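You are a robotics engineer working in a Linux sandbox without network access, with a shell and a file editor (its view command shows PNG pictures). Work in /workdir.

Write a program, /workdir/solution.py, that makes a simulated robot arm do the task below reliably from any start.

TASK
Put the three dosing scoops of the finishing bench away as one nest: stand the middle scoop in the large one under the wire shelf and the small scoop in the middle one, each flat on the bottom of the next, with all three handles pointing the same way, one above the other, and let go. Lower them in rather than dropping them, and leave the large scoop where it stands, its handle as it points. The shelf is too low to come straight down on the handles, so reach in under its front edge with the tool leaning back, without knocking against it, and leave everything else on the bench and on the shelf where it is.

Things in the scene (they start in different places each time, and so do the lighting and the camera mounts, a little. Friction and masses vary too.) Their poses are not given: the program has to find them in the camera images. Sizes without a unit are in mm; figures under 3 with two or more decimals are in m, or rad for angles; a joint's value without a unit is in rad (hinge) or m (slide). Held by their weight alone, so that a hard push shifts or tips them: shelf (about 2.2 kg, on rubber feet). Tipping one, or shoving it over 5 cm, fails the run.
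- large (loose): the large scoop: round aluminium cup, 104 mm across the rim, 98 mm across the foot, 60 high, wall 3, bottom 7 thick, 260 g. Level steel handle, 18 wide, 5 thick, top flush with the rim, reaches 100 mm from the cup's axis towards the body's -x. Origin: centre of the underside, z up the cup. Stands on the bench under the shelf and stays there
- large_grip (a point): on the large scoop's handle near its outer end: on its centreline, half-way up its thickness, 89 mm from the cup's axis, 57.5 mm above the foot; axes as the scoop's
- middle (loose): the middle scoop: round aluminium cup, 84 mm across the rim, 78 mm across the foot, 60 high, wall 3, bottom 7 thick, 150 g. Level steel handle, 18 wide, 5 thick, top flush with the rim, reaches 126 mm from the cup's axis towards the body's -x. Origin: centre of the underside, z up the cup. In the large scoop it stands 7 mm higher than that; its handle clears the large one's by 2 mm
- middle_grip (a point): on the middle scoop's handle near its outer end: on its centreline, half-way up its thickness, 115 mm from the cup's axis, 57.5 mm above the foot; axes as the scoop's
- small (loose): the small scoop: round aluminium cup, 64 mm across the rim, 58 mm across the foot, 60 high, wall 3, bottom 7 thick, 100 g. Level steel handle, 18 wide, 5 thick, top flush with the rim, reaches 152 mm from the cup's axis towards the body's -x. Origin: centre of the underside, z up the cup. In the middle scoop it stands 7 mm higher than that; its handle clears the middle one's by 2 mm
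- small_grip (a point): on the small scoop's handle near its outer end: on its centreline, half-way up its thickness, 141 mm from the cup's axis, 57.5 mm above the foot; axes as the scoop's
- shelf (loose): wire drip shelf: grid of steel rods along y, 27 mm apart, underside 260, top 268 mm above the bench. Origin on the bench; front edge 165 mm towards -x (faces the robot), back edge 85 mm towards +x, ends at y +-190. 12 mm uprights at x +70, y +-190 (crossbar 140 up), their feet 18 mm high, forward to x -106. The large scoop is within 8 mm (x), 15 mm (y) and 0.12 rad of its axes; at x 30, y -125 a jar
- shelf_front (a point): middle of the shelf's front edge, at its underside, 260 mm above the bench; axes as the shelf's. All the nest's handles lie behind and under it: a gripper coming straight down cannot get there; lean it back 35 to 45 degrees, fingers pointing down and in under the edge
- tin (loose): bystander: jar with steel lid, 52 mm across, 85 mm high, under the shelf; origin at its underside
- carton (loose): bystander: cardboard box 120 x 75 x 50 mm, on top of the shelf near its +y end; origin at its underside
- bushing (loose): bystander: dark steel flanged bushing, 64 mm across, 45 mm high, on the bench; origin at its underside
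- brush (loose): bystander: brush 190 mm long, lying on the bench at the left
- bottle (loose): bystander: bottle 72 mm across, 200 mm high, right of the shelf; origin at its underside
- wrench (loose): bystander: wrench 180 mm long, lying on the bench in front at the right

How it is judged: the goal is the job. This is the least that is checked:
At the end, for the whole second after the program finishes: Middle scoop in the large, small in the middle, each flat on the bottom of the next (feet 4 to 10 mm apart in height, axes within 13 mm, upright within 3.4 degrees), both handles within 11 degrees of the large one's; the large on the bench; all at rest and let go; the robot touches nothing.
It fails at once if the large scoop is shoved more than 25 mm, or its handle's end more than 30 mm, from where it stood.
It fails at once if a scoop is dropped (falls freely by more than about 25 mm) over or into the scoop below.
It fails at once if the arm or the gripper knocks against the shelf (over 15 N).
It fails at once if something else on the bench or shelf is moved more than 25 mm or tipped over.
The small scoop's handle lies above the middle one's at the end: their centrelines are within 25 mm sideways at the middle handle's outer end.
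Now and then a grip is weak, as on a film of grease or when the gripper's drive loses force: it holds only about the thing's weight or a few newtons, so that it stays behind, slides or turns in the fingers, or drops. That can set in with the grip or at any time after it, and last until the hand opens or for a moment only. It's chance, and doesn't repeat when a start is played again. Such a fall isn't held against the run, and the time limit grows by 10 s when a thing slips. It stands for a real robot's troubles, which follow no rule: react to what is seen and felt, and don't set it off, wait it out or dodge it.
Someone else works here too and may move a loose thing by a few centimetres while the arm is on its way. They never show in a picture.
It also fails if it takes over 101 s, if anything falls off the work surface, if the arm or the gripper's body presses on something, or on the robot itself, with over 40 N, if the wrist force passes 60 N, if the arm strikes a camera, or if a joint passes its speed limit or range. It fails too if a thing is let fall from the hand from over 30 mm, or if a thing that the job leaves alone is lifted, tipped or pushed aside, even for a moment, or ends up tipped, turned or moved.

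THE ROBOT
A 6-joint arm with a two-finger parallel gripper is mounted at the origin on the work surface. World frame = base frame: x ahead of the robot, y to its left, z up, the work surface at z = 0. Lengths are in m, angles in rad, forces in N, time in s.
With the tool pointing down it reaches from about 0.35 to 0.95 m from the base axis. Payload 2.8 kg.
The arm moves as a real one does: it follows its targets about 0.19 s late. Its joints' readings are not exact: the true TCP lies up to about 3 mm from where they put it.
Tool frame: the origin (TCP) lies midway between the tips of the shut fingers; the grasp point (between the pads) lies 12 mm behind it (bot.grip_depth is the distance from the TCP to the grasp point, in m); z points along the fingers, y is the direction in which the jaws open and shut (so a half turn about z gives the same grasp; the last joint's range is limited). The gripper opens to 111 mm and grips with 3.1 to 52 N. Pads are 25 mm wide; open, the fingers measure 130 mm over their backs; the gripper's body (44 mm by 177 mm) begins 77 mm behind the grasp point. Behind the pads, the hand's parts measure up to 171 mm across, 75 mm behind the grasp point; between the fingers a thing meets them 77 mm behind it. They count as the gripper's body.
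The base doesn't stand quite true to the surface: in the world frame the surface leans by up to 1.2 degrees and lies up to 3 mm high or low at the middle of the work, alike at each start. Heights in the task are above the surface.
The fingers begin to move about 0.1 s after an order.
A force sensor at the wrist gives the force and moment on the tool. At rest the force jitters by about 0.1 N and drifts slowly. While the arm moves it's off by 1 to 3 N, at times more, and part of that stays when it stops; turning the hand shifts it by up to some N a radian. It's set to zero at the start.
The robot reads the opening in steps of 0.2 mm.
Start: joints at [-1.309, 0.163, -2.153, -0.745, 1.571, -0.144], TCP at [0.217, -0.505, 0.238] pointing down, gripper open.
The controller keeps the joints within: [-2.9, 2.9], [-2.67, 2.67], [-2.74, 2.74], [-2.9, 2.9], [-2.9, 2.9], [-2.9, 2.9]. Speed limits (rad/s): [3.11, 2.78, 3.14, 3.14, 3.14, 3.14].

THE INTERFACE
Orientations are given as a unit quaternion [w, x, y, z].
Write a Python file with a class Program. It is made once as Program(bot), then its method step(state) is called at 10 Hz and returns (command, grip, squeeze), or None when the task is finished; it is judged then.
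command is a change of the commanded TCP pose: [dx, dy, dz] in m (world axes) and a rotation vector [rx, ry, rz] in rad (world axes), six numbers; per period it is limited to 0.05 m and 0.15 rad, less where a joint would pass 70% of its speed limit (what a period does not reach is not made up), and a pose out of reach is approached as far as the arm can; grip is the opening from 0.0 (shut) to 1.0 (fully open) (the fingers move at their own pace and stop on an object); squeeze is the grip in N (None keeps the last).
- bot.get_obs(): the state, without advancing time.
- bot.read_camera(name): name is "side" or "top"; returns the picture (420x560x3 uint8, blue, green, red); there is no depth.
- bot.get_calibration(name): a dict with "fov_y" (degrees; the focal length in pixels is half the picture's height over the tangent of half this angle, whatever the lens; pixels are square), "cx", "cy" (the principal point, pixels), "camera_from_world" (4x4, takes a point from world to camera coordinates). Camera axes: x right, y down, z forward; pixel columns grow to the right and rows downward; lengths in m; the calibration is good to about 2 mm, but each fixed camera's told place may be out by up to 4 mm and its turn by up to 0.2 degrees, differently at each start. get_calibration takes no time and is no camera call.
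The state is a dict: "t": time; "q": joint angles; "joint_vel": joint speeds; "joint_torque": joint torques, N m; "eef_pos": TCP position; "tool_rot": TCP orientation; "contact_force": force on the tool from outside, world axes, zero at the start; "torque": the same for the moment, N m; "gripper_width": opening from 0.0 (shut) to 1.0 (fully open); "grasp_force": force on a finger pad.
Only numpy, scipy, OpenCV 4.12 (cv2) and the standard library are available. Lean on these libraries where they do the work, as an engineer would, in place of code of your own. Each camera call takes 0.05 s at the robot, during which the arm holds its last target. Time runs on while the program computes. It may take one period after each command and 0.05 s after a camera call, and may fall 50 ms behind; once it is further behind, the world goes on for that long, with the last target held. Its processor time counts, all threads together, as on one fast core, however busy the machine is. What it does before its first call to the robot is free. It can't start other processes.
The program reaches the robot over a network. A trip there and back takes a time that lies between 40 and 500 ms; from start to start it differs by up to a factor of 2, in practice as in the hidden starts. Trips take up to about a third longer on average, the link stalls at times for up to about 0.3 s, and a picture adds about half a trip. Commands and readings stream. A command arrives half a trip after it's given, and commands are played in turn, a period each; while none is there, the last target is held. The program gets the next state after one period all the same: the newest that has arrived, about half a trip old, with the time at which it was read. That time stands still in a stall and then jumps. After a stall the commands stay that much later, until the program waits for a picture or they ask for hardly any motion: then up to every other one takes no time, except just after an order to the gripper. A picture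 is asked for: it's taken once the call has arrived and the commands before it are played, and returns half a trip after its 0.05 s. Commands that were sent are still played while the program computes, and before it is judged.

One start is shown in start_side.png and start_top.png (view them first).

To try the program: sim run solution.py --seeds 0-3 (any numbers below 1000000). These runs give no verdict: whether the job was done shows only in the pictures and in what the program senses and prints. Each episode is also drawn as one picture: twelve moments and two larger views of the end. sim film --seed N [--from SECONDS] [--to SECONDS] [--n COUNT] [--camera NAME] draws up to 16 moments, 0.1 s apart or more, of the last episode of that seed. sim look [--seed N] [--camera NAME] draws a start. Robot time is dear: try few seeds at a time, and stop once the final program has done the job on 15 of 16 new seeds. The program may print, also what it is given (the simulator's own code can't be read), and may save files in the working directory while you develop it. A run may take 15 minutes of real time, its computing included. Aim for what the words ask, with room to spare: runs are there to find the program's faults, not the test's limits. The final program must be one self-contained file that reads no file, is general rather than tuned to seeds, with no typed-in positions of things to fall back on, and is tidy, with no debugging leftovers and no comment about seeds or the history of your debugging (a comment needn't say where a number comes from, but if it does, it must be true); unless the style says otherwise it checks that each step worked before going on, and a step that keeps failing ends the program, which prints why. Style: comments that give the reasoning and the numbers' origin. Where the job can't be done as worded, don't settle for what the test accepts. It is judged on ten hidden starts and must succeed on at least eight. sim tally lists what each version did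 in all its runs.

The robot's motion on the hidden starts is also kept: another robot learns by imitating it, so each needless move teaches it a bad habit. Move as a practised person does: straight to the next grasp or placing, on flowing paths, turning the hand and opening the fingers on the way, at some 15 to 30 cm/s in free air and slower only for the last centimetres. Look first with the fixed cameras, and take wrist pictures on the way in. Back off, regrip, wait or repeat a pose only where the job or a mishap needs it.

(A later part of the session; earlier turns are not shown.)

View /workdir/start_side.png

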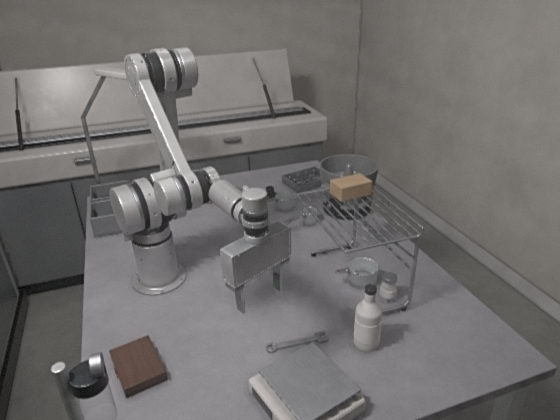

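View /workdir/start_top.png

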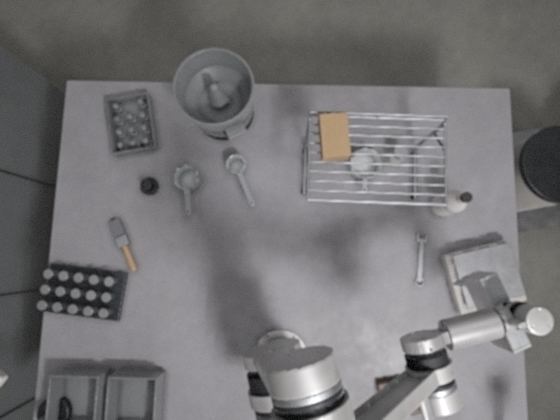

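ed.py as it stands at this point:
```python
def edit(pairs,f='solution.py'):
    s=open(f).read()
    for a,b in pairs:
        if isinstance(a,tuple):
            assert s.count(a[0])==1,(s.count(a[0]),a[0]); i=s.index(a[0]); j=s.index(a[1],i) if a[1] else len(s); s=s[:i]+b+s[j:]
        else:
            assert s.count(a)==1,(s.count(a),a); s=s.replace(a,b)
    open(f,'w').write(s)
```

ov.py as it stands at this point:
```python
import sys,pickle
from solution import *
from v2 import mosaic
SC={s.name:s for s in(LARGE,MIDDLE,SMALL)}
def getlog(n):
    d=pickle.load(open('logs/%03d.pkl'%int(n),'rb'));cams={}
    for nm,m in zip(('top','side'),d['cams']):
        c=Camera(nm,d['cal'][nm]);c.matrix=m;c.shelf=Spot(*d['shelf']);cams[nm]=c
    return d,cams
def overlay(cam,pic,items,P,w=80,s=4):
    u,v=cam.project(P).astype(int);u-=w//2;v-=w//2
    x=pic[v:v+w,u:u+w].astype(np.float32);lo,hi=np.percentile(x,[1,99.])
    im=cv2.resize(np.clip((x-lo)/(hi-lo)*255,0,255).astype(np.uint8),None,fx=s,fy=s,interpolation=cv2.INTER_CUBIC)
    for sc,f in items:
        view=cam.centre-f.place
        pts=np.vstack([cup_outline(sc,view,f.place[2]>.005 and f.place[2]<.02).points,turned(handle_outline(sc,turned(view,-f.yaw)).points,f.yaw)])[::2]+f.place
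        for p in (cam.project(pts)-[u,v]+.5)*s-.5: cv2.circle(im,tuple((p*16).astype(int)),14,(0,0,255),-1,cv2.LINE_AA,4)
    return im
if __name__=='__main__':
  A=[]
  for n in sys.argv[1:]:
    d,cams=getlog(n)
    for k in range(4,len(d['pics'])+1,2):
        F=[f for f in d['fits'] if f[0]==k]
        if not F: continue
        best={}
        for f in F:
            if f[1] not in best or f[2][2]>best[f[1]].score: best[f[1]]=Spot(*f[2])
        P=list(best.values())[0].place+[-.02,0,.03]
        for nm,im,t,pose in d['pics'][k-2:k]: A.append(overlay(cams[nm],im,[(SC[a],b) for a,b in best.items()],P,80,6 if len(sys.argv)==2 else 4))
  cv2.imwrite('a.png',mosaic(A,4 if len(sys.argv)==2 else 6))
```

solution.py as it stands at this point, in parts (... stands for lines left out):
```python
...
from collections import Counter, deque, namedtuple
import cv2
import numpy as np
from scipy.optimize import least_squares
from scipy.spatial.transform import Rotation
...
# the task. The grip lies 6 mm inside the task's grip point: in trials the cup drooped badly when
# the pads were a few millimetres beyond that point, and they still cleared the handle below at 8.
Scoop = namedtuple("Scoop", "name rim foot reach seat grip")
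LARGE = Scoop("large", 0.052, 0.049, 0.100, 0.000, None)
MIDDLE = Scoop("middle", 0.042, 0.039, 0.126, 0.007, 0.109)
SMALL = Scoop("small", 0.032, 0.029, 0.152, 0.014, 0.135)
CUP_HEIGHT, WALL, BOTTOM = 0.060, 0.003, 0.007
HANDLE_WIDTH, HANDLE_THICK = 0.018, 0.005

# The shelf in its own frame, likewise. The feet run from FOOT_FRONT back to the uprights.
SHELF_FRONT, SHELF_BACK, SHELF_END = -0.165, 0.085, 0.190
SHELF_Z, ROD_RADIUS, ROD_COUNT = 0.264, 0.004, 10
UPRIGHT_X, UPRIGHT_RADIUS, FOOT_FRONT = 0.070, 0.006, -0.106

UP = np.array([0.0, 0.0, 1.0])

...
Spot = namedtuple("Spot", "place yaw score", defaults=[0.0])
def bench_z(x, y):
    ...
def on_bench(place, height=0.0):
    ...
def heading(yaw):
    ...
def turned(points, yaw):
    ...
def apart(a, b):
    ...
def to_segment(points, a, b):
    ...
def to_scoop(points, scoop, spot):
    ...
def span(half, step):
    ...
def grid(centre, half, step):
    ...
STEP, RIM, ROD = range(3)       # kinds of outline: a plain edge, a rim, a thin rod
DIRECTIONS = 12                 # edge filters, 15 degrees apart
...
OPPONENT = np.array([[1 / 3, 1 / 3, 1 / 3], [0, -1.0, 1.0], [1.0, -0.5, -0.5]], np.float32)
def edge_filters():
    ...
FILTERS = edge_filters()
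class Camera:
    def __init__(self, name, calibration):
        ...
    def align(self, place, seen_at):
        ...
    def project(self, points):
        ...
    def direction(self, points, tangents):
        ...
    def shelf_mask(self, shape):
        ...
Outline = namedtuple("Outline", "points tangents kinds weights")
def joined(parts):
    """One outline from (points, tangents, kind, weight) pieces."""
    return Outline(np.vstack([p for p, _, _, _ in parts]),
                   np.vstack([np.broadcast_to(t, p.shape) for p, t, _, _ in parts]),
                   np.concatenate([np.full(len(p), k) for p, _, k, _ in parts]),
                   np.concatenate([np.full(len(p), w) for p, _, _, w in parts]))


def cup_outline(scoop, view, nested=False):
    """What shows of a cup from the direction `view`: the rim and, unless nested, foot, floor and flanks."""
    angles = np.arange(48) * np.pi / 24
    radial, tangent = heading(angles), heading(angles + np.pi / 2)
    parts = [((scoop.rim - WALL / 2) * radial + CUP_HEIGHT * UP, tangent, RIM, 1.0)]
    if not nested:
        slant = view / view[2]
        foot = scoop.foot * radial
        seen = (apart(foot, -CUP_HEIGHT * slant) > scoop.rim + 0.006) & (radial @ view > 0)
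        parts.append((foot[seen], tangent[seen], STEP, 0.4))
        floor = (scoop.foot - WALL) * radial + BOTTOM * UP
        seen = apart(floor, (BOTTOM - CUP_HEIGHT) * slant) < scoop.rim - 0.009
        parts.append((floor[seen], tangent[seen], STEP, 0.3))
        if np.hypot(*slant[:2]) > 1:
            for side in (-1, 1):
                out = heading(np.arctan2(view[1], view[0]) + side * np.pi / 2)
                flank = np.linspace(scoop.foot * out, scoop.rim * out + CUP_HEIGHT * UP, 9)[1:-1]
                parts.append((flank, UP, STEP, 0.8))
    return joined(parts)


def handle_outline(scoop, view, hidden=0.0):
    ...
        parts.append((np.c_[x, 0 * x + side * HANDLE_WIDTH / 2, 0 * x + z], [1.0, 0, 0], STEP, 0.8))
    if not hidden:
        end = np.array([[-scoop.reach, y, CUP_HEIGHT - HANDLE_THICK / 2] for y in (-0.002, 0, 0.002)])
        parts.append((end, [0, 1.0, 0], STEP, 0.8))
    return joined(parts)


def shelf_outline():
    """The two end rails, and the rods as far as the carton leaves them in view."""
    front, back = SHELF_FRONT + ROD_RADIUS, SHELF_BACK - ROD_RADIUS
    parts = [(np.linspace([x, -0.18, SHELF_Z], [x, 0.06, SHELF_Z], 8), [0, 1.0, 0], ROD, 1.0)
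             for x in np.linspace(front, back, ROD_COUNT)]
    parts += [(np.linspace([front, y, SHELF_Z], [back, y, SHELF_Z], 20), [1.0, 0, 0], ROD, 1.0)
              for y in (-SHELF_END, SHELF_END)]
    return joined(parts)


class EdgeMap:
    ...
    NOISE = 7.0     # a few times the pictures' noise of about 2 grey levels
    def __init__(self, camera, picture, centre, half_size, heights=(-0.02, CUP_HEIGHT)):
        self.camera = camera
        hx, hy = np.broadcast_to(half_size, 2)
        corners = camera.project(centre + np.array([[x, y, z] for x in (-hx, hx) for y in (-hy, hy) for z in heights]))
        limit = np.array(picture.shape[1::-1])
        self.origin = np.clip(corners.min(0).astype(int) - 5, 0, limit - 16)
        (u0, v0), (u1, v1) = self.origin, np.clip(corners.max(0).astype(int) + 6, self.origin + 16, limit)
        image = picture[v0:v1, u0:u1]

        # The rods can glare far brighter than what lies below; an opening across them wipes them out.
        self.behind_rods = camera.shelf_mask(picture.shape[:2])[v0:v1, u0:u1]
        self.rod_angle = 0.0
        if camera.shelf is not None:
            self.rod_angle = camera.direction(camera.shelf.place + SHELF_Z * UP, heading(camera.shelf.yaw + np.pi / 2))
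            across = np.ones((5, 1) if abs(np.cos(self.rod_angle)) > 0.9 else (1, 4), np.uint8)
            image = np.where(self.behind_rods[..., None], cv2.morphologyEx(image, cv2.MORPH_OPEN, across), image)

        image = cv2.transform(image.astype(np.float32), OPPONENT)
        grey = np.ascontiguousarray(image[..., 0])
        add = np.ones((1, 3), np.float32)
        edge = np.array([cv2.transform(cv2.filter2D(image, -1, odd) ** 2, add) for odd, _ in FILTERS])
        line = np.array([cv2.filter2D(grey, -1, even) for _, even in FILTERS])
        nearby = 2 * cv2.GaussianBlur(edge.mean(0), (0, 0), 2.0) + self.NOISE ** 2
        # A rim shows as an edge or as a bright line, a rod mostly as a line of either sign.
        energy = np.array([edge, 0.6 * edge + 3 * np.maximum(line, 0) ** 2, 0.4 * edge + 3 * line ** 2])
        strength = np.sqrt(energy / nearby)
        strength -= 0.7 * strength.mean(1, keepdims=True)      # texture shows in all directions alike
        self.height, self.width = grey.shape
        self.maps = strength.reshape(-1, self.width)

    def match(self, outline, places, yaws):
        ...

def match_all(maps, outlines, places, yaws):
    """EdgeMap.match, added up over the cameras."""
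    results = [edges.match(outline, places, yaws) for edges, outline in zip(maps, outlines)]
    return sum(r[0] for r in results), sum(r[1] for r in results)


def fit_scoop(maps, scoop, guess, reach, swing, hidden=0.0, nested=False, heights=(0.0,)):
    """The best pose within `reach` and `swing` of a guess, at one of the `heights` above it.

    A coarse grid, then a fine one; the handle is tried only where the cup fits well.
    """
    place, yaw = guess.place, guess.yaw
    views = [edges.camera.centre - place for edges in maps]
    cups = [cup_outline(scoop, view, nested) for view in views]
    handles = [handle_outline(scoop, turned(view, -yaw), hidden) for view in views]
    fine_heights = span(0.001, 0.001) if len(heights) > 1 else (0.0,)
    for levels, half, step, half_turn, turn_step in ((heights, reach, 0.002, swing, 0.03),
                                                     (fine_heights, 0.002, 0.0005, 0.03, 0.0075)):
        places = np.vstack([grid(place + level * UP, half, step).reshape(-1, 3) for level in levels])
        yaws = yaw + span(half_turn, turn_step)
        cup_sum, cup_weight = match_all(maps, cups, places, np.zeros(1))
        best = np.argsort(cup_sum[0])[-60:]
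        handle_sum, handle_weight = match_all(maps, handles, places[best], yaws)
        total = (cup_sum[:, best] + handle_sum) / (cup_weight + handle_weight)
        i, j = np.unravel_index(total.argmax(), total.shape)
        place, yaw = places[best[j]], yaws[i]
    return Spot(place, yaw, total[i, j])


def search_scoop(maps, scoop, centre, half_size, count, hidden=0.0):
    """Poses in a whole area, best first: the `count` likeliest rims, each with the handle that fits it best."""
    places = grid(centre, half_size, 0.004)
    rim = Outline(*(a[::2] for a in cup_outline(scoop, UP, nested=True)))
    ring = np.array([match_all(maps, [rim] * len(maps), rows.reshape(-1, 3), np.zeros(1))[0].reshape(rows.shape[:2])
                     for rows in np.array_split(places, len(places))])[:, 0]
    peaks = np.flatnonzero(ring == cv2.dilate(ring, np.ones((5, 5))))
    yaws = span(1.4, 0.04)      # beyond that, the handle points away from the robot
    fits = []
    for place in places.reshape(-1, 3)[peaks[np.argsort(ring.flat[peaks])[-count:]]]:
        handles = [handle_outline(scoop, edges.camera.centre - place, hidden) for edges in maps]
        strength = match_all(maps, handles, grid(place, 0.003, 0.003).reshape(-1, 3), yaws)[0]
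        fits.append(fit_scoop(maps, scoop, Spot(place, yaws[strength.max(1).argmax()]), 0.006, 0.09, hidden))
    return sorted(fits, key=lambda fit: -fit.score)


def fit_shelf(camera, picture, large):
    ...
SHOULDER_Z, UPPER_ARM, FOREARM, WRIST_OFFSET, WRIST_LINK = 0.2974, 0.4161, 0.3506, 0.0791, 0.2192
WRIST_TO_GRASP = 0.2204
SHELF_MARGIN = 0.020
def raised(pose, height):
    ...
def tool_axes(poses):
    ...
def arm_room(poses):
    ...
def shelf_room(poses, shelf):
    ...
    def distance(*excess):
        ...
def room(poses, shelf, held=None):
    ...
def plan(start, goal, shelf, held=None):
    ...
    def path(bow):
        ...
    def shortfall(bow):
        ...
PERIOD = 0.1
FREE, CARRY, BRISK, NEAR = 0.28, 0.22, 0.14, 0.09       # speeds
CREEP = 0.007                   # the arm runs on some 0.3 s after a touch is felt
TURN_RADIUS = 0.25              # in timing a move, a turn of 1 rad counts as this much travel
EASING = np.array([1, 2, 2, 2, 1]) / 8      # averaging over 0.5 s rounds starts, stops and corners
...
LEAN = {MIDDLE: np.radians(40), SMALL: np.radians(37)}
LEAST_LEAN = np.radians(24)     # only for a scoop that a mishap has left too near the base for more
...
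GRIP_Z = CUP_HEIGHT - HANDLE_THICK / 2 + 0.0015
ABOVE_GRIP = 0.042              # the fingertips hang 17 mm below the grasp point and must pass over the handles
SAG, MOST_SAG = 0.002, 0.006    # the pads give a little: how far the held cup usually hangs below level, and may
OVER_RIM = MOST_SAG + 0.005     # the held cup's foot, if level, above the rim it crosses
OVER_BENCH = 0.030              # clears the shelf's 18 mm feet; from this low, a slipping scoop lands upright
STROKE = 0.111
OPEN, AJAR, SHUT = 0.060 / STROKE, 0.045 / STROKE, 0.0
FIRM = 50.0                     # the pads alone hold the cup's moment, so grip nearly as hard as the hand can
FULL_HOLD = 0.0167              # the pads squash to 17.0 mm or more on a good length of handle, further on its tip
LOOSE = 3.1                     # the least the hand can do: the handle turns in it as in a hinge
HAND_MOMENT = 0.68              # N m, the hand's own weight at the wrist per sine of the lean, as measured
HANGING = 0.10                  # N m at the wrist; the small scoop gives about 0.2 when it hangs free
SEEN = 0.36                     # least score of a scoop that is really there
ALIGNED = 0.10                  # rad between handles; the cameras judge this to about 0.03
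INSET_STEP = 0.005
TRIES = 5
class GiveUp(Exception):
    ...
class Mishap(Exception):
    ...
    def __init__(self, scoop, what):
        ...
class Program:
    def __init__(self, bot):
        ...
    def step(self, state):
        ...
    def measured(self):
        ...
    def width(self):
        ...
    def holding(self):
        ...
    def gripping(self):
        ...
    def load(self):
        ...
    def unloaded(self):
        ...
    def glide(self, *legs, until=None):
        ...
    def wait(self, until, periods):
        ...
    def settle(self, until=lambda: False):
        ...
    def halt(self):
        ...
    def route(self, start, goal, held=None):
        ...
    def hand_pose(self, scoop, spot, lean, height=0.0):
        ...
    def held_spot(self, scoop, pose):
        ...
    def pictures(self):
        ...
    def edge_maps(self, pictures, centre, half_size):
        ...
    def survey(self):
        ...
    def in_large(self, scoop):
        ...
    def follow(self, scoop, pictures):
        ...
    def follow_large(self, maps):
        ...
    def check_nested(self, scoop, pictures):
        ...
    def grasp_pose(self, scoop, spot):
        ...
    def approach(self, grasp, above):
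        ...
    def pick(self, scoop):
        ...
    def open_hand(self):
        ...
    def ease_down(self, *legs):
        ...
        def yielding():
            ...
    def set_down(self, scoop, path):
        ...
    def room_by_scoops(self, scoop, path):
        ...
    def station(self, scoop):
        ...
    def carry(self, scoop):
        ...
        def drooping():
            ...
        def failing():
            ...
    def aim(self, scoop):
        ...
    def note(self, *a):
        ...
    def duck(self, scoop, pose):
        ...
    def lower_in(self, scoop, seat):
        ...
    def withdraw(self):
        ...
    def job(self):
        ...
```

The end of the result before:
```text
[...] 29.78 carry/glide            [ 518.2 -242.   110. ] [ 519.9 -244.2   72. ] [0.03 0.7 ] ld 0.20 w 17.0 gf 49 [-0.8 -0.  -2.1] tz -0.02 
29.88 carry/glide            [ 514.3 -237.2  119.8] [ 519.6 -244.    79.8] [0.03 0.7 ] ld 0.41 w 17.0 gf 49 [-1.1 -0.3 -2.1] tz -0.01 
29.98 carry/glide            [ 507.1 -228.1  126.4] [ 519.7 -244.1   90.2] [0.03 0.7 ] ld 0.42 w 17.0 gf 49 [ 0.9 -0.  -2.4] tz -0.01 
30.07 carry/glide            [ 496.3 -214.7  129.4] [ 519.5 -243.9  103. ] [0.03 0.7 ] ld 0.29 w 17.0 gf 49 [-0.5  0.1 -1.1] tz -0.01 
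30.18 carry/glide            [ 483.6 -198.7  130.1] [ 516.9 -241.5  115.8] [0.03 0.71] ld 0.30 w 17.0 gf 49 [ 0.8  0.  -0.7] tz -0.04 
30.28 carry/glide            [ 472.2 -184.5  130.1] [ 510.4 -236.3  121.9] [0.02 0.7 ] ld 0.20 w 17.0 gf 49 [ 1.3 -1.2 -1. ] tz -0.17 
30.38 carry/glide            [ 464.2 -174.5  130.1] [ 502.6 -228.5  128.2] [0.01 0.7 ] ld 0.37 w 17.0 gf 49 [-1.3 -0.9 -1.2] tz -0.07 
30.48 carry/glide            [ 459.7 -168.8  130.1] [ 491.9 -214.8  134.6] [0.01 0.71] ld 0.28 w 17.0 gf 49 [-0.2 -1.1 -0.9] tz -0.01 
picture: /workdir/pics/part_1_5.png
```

```bash
cd /workdir; cat > zm.py <<'E'
from ov import *
A=[]
for a in sys.argv[1:]:
    n,k=a.split(':');d,cams=getlog(n);L=np.array(d['fits'][7][2][0])
    for nm,im,t,pose in d['pics'][int(k):int(k)+2]: A.append(overlay(cams[nm],im,[],L+[-.035,0,.05],70,7));print(n,t)
cv2.imwrite('a.png',mosaic(A,4))
E
python3 zm.py 242:0 242:12 242:14 242:18 639:0 639:10
```

View /workdir/a.png

View /workdir/pics/part_1_5.png

```text
242 0.0
242 0.0
242 24.5083
242 24.5083
242 27.3917
242 27.3917
242 36.8667
242 36.8667
639 0.0
639 0.0
639 23.2
639 23.2
```

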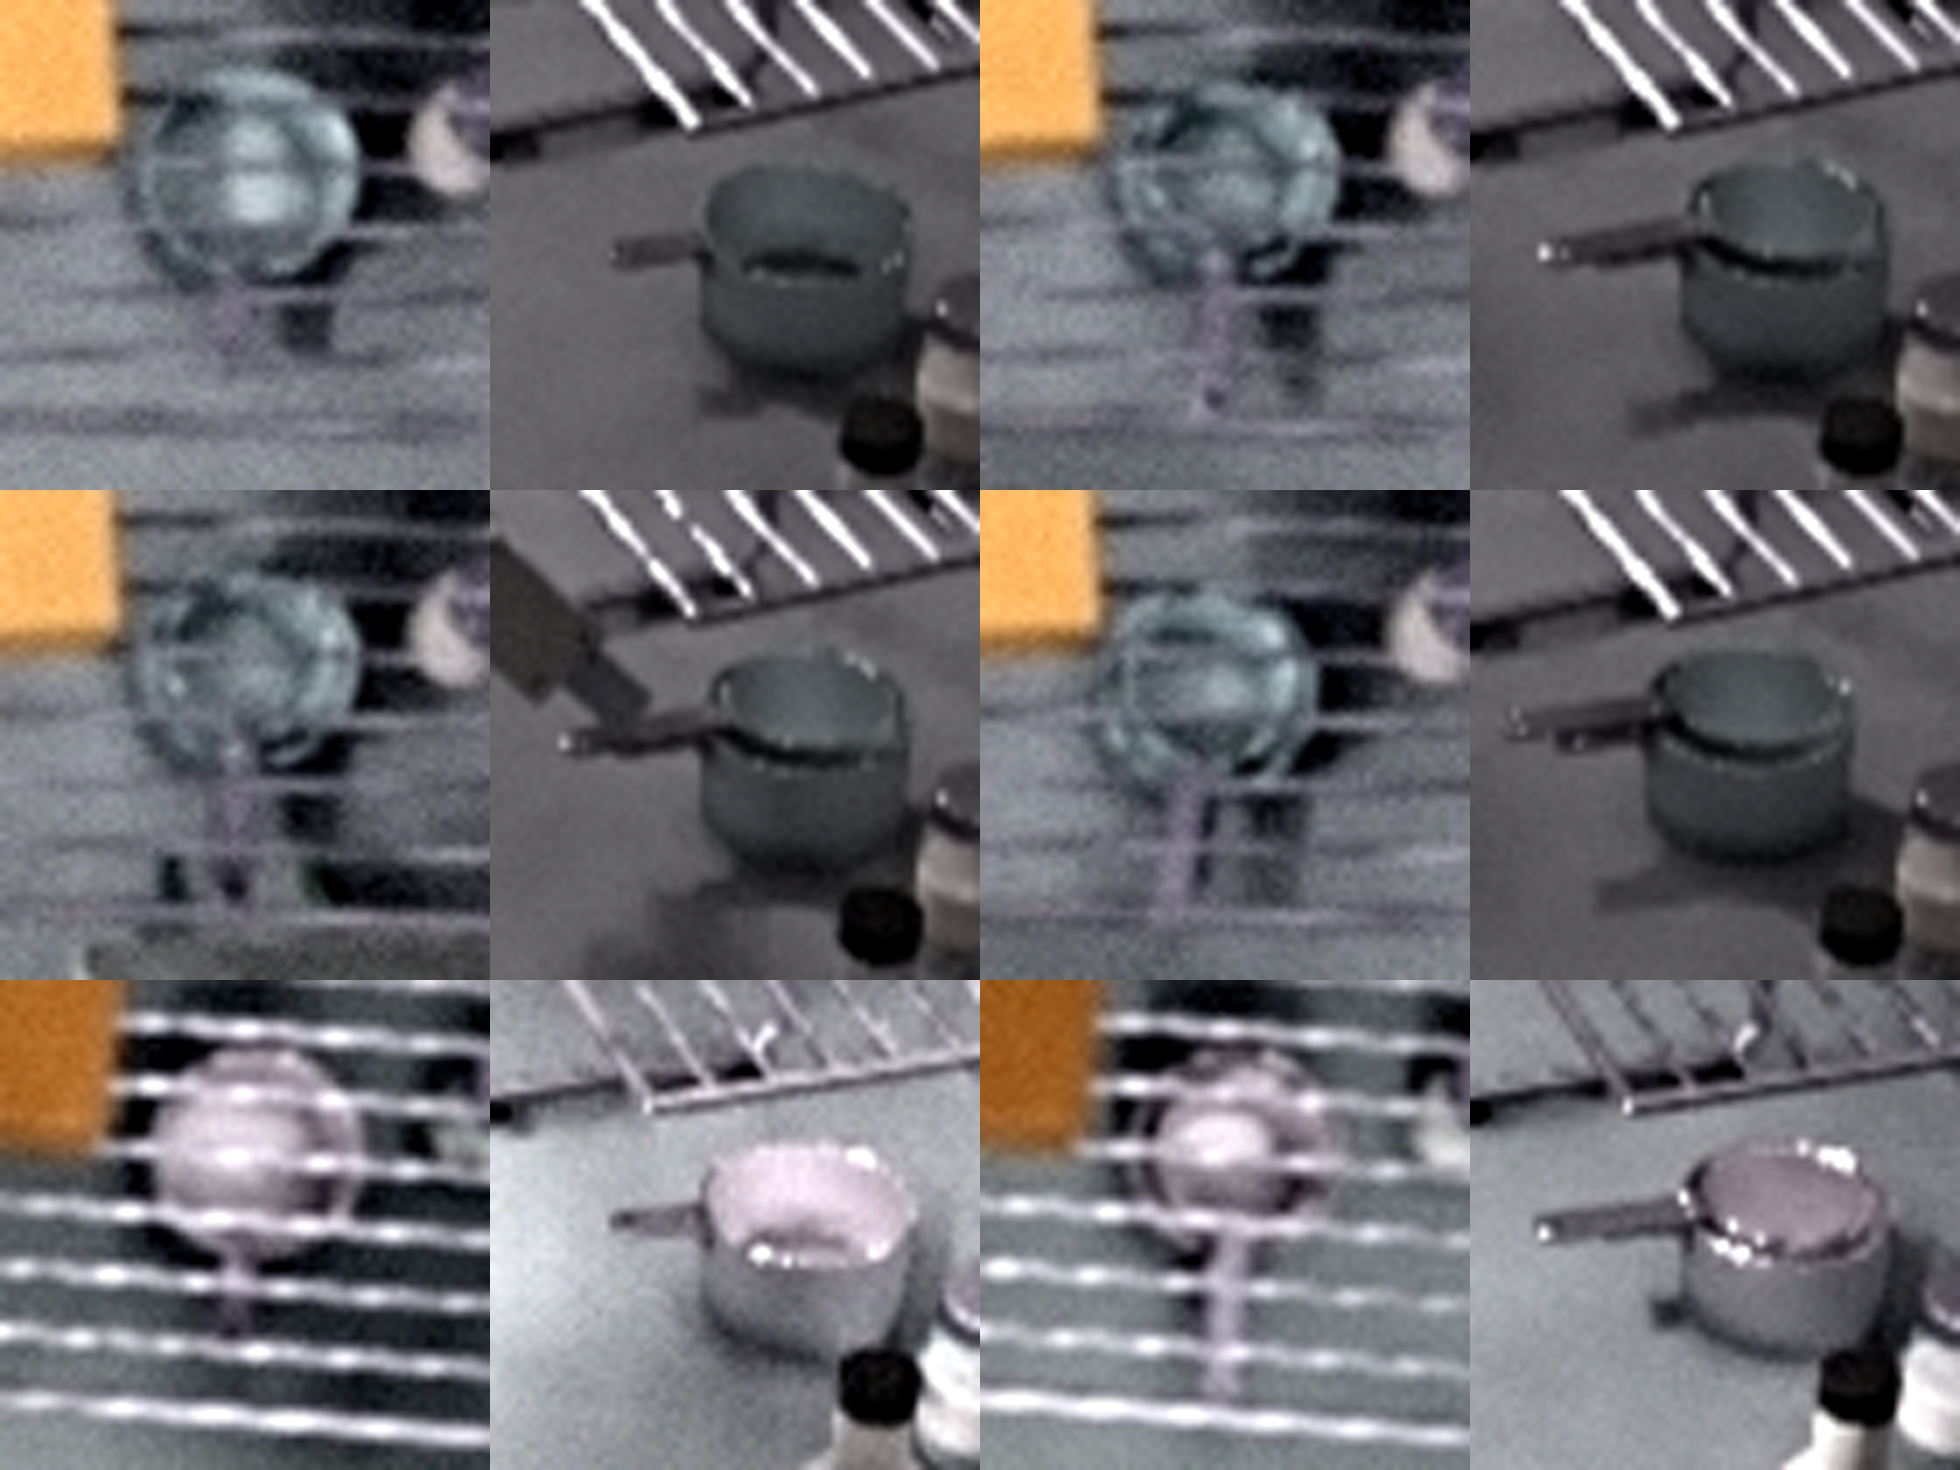

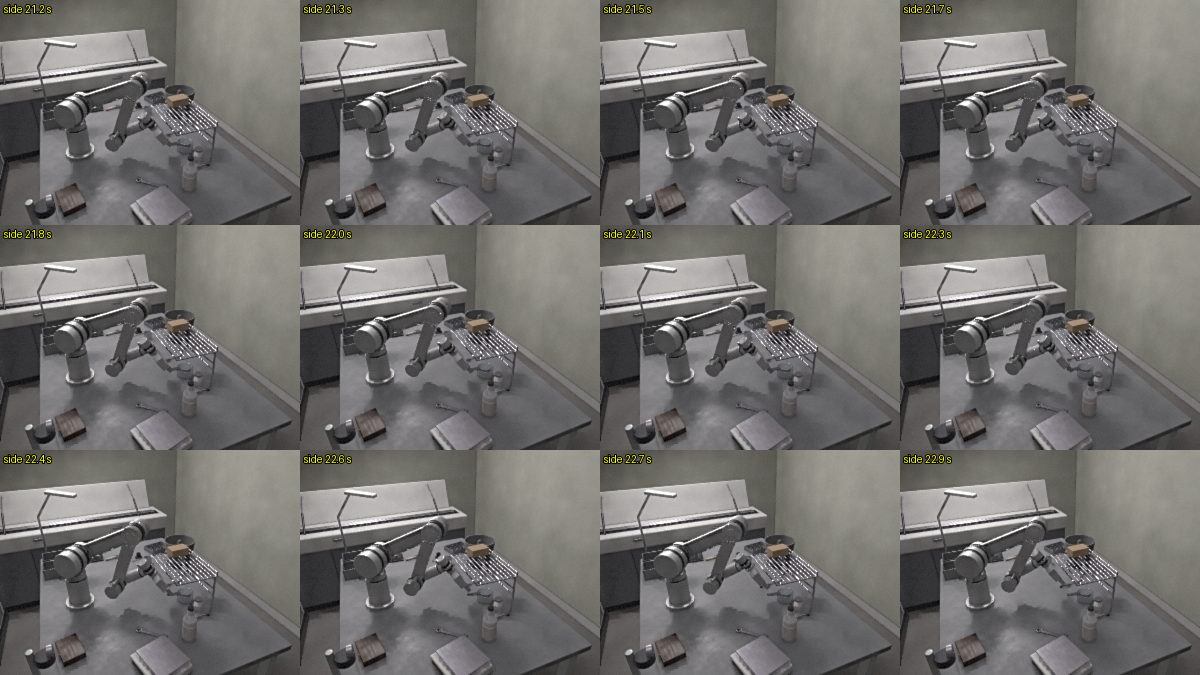

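```bash
cd /workdir; python3 - <<'E'
from ed import edit
edit([
(("def cup_outline(","def shelf_outline("),
'''def cup_outline(scoop, view, inside=False, filled=False):
    """What shows of a cup from the direction `view`, if it stands `inside` another or is `filled` by one."""
    angles = np.arange(48) * np.pi / 24
    radial, tangent = heading(angles), heading(angles + np.pi / 2)
    slant = view / view[2]
    oblique = np.hypot(*slant[:2]) > 1
    seen = (radial @ slant > -0.5) | (not (filled and oblique))
    parts = [((scoop.rim - WALL / 2) * radial[seen] + CUP_HEIGHT * UP, tangent[seen], RIM, 1.0)]
    if not filled:
        floor = (scoop.foot - WALL) * radial + BOTTOM * UP
        seen = apart(floor, (BOTTOM - CUP_HEIGHT) * slant) < scoop.rim - 0.009
        parts.append((floor[seen], tangent[seen], STEP, 0.3))
    if not inside:
        foot = scoop.foot * radial
        seen = (apart(foot, -CUP_HEIGHT * slant) > scoop.rim + 0.006) & (radial @ view > 0)
        parts.append((foot[seen], tangent[seen], STEP, 0.4))
    if oblique and not inside:
        for side in (-1, 1):
            out = heading(np.arctan2(view[1], view[0]) + side * np.pi / 2)
            parts.append((np.linspace(scoop.foot * out, scoop.rim * out + CUP_HEIGHT * UP, 9)[1:-1], UP, STEP, 0.8))
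    return joined(parts)


def handle_outline(scoop, view, hidden=0.0, inside=False):
    """The handle's two edges and its end, less the length `hidden` by the arm; `view` in the scoop's axes."""
    x = -np.arange(scoop.rim + 0.007, scoop.reach - 0.005 - hidden, 0.004)
    parts = []
    for side in (-1, 1):
        near = side * view[1] > 0
        edge = np.c_[x, 0 * x + side * HANDLE_WIDTH / 2, 0 * x + CUP_HEIGHT - HANDLE_THICK * near]
        if inside and near and abs(view[1]) > view[2]:
            edge = edge[x < HANDLE_STEP - scoop.reach]      # elsewhere it merges with the handle below
        parts.append((edge, [1.0, 0, 0], STEP, 0.8))
    if not hidden:
        end = np.array([[-scoop.reach, y, CUP_HEIGHT - HANDLE_THICK / 2] for y in (-0.002, 0, 0.002)])
        parts.append((end, [0, 1.0, 0], STEP, 0.8))
    return joined(parts)


'''),
("HANDLE_WIDTH, HANDLE_THICK = 0.018, 0.005\n","HANDLE_WIDTH, HANDLE_THICK = 0.018, 0.005\nHANDLE_STEP = 0.026             # each handle in the nest reaches this much beyond the one below\n"),
("        image = picture[v0:v1, u0:u1]\n","        image = picture[v0:v1, u0:u1]\n        # The brown carton is the one strongly coloured thing that can get in the way.\n        carton = cv2.dilate((image[..., 2] > 1.35 * image[..., 0] + 8).astype(np.uint8), np.ones((3, 3))) > 0\n"),
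("        self.height, self.width = grey.shape\n","        strength[:, :, carton] = 0.25       # neither for nor against an outline\n        self.height, self.width = grey.shape\n"),
(("def fit_scoop(","def search_scoop("),
'''def fit_scoop(maps, scoop, guess, reach, swing, hidden=0.0, inside=False, filled=False, heights=(0.0,), trust=np.inf):
    """The best pose within `reach` and `swing` of a guess, at one of the `heights` above it.

    A coarse grid, then a fine one; the handle is tried only where the cup fits well.
    A pose at the distance `trust` from the guess has to score 0.03 more to be preferred.
    """
    place, yaw = guess.place, guess.yaw
    views = [edges.camera.centre - place for edges in maps]
    cups = [cup_outline(scoop, view, inside, filled) for view in views]
    handles = [handle_outline(scoop, turned(view, -yaw), hidden, inside) for view in views]
    for levels, half, step, half_turn, turn_step in ((heights, reach, 0.002, swing, 0.03),
                                                     ((0.0,), 0.002, 0.0005, 0.03, 0.0075)):
        places = np.vstack([grid(place + level * UP, half, step).reshape(-1, 3) for level in levels])
        yaws = yaw + span(half_turn, turn_step)
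        doubt = 0.03 * (apart(places, guess.place) / trust) ** 2
        cup_sum, cup_weight = match_all(maps, cups, places, np.zeros(1))
        best = np.argsort(cup_sum[0] / cup_weight[0] - doubt)[-60:]
        handle_sum, handle_weight = match_all(maps, handles, places[best], yaws)
        total = (cup_sum[:, best] + handle_sum) / (cup_weight + handle_weight)
        i, j = np.unravel_index((total - doubt[best]).argmax(), total.shape)
        place, yaw = places[best[j]], yaws[i]
    return Spot(place, yaw, total[i, j])


'''),
("cup_outline(scoop, UP, nested=True)","cup_outline(scoop, UP, inside=True, filled=True)"),
])
E
sed -i 's/cup_outline(sc,view,f.place\[2\]>.005 and f.place\[2\]<.02)/cup_outline(sc,view,.005<f.place[2]<.02)/' ov.py
cat > t5.py <<'E'
from ov import *
np.set_printoptions(precision=1,suppress=True,linewidth=200)
for n in sys.argv[1:]:
    d,cams=getlog(n);L=Spot(*d['fits'][7][2]);print('log',n)
    for k in range(4,len(d['pics'])+1,2):
        F=[f for f in d['fits'] if f[0]==k];pics=d['pics'][k-2:k]
        maps=[EdgeMap(cams[p[0]],p[1],L.place,.19) for p in pics]
        ns=[f for f in F if .004<f[2][0][2]-bench_z(*f[2][0][:2])<.02]
        hs=[f for f in F if f[2][0][2]>.055]
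        fm=lambda f,g:'%s %5.2f %.2f'%((f.place-g.place)[:2]*1e3,f.yaw-g.yaw,f.score)
        if ns or not F:
            sc=SC[ns[0][1]] if ns else SMALL;seat=Spot(L.place+sc.seat*UP,L.yaw)
            a=fit_scoop(maps,LARGE,L,.04,0,hidden=.03,filled=True);b=fit_scoop(maps,LARGE,L,0,0,hidden=.03,filled=True)
            print('  %.0f nest %-6s L %s/%.2f |'%(pics[0][2],sc.name,fm(a,L),b.score),*[fm(fit_scoop(maps,sc,seat,.008,.5,inside=True,trust=t),seat)+' |' for t in(1,.006,.004)],'top',fm(fit_scoop(maps[:1],sc,seat,.008,.5,inside=True,trust=.006),seat))
        elif hs:
            sc=SC[hs[0][1]];pose=pics[0][3];g=sc.grip+(.006 if n in('1','001','488') else 0);h=Spot(pose[:3]+g*heading(pose[3])-(GRIP_Z+SAG)*UP,pose[3])
            seat=Spot(L.place+sc.seat*UP,L.yaw)
            print('  %.0f held %-6s'%(pics[0][2],sc.name),*[fm(fit_scoop(maps,sc,h,.02,.06,hidden=.04,trust=t),h)+' |' for t in(1,.01)],'low',fm(fit_scoop(maps,sc,h,.01,.12,hidden=.04,trust=.006,heights=np.arange(-.03,-.009,.003)),h),'  empty: %.2f'%fit_scoop(maps,sc,seat,.008,.5,inside=True,trust=.006).score)
E
python3 t5.py 001 017 242 488 549 639; python3 zm.py 549:0 549:6 549:8 549:10
```

View /workdir/a.png

```text
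log 001
  10 held middle [-2.5  0.5] -0.04 0.59 | [-1.  0.] -0.06 0.59 | low [ 2. -1.] -0.03 0.37   empty: 0.41
  15 nest middle L [-0.5 -2. ] -0.03 0.46/0.46 | [-4.  2.] -0.01 0.55 | [-1.  0.] -0.04 0.55 | [-0.5  0. ] -0.04 0.55 | top [3.5 0. ] -0.04 0.57
  22 held small  [0.5 0.5] -0.04 0.54 | [0.5 0.5] -0.04 0.54 | low [-1.5 -1. ]  0.00 0.46   empty: 0.35
  26 nest small  L [-1. -2.] -0.01 0.49/0.49 | [-3.5  0. ] -0.02 0.55 | [-1. -1.] -0.03 0.54 | [-1. -1.] -0.03 0.54 | top [ 0.5 -1.5] -0.04 0.51
log 017
  9 held middle [3.  1.5] -0.01 0.50 | [3.  1.5] -0.01 0.50 | low [1.5 0. ]  0.04 0.30   empty: 0.38
  13 nest middle L [-5.5 -2.5] -0.01 0.46/0.40 | [ 2.  -0.5]  0.02 0.63 | [1. 0.]  0.03 0.62 | [1. 0.]  0.03 0.62 | top [0.5 0. ]  0.03 0.62
  16 nest middle L [-5.  -1.5]  0.03 0.55/0.51 | [0.5 2. ]  0.04 0.67 | [0.5 1.5]  0.04 0.67 | [0.5 1.5]  0.04 0.67 | top [-2.   1.5]  0.04 0.65
  24 nest middle L [-5. -1.]  0.01 0.50/0.45 | [1. 0.]  0.03 0.52 | [0.5 0. ]  0.03 0.52 | [0.5 0. ]  0.03 0.52 | top [-1.5  0.5]  0.04 0.53
  28 held small  [-22.    7.5]  0.09 0.40 | [-8.   6.5]  0.07 0.32 | low [-1.  2.]  0.04 0.26   empty: 0.34
  34 nest middle L [-5. -1.]  0.01 0.47/0.42 | [-6.  3.]  0.06 0.51 | [-0.5  2.5]  0.05 0.50 | [0.  1.5]  0.04 0.49 | top [-4.5  1.5]  0.04 0.58
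  38 held small  [0.5 2. ]  0.02 0.52 | [0.5 2. ]  0.02 0.52 | low [ 0. -1.]  0.02 0.36   empty: 0.35
  43 nest small  L [-7.5 -1.5]  0.01 0.53/0.42 | [-8.   4.5]  0.04 0.58 | [-7.  4.]  0.04 0.57 | [-2.5  0. ] -0.01 0.49 | top [-8.5  2.5]  0.01 0.52
log 242
  9 held middle [-1.  2.] -0.02 0.56 | [-1.  2.] -0.02 0.56 | low [ 0.5 -2.5] -0.08 0.32   empty: 0.35
  18 held middle [-0.5  0. ]  0.04 0.58 | [-0.5  0. ]  0.04 0.58 | low [2.5 2. ] -0.15 0.32   empty: 0.37
  25 nest middle L [-1. -1.] -0.03 0.58/0.58 | [-2.5  9.5]  0.12 0.51 | [0.5 2. ]  0.04 0.49 | [0.5 1. ]  0.04 0.49 | top [ 5.5 -1. ]  0.15 0.42
  27 nest small  L [-1. -1.] -0.03 0.59/0.59 | [-10.    2.5]  0.47 0.33 | [ 2.5 -3. ]  0.12 0.30 | [ 1.  -1.5]  0.14 0.28 | top [-3.5 -2.5]  0.13 0.37
  31 held middle [  3.5 -10. ] -0.09 0.51 | [ 3.5 -9. ] -0.08 0.51 | low [5.5 1.5] -0.15 0.40   empty: 0.40
  37 nest middle L [-15.   10.5] -0.03 0.61/0.31 | [-10.  10.] -0.12 0.60 | [-8.  9.] -0.13 0.57 | [-2.5  2. ]  0.00 0.40 | top [-7.   9.5] -0.13 0.59
  40 nest small  L [-15.5  10.5] -0.03 0.61/0.31 | [-7.  -2.5]  0.21 0.34 | [-3.5  1. ]  0.24 0.34 | [-3.   0.5]  0.24 0.33 | top [-1. -2.] -0.06 0.36
log 488
  10 held middle [-1.  -3.5] -0.07 0.63 | [-1.  -3.5] -0.07 0.63 | low [3. 6.]  0.15 0.55   empty: 0.52
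  16 nest middle L [-1.5 -1. ] -0.03 0.63/0.63 | [2.  4.5]  0.02 0.80 | [1.5 4. ]  0.02 0.80 | [1.5 3.5]  0.01 0.79 | top [1.5 3.5]  0.01 0.48
  21 held small  [-0.5 -3.5] -0.05 0.60 | [-0.5 -3. ] -0.04 0.60 | low [3. 2.]  0.08 0.43   empty: 0.44
  25 nest small  L [-0.5  0. ]  0.00 0.63/0.63 | [0.  2.5] -0.01 0.66 | [0. 2.] -0.01 0.66 | [0.  1.5] -0.01 0.66 | top [ 1.5 -0.5] -0.04 0.49
log 549
  11 held middle [ 3.5 -1. ]  0.00 0.54 | [ 3.5 -1. ]  0.00 0.54 | low [ 1.5 -3.5]  0.01 0.39   empty: 0.44
  16 nest middle L [-2.5 -1.5]  0.03 0.47/0.46 | [-1.5 -2.5]  0.00 0.66 | [-1. -2.]  0.01 0.66 | [-1. -2.]  0.01 0.66 | top [ 1.  -0.5]  0.02 0.56
  21 held small  [1.5 2. ]  0.03 0.45 | [1. 1.]  0.01 0.45 | low [ 1.5 -1. ]  0.07 0.42   empty: 0.42
log 639
  18 held middle [5.  3.5]  0.04 0.46 | [3.5 2.5]  0.02 0.46 | low [ 1.  -0.5]  0.01 0.32   empty: 0.44
  23 nest middle L [-0.5 -1. ]  0.01 0.62/0.62 | [ 0.5 -3. ]  0.01 0.60 | [ 0.5 -2.5]  0.02 0.60 | [ 0. -2.]  0.02 0.60 | top [ 0.5 -1.5]  0.03 0.61
  26 nest small  L [ 0.5 -0.5]  0.02 0.46/0.46 | [-10.   -6.5]  0.17 0.34 | [ 0. -1.]  0.21 0.32 | [ 0.  -0.5]  0.22 0.31 | top [ 2.5 -0.5]  0.05 0.31
  29 held middle [  0.5 -13. ] -0.09 0.46 | [  0.5 -11.5] -0.08 0.45 | low [5.5 1. ] -0.15 0.38   empty: 0.40
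  34 nest middle L [-12.5   3. ]  0.01 0.60/0.33 | [-9.5  8. ] -0.07 0.66 | [-3.5  1. ] -0.13 0.63 | [-3.  1.] -0.13 0.63 | top [-2.  3.] -0.10 0.53
  38 nest middle L [-12.5   3.5]  0.02 0.58/0.32 | [-9.5  8. ] -0.07 0.67 | [-4.  1.] -0.13 0.63 | [-3.  1.] -0.13 0.62 | top [-2.  3.] -0.10 0.52
  42 held small  [ 0. -2.] -0.04 0.49 | [ 0. -2.] -0.04 0.49 | low [1. 4.] -0.15 0.34   empty: 0.28
  46 nest small  L [-12.5   3. ] -0.03 0.54/0.33 | [-10.  10.] -0.02 0.54 | [-5.  6.] -0.04 0.48 | [-3.5  1.5] -0.08 0.43 | top [3.5 7. ] -0.02 0.46
549 0.0
549 0.0
549 16.2
549 16.2
549 21.1333
549 21.1333
549 26.0417
549 26.0417
```

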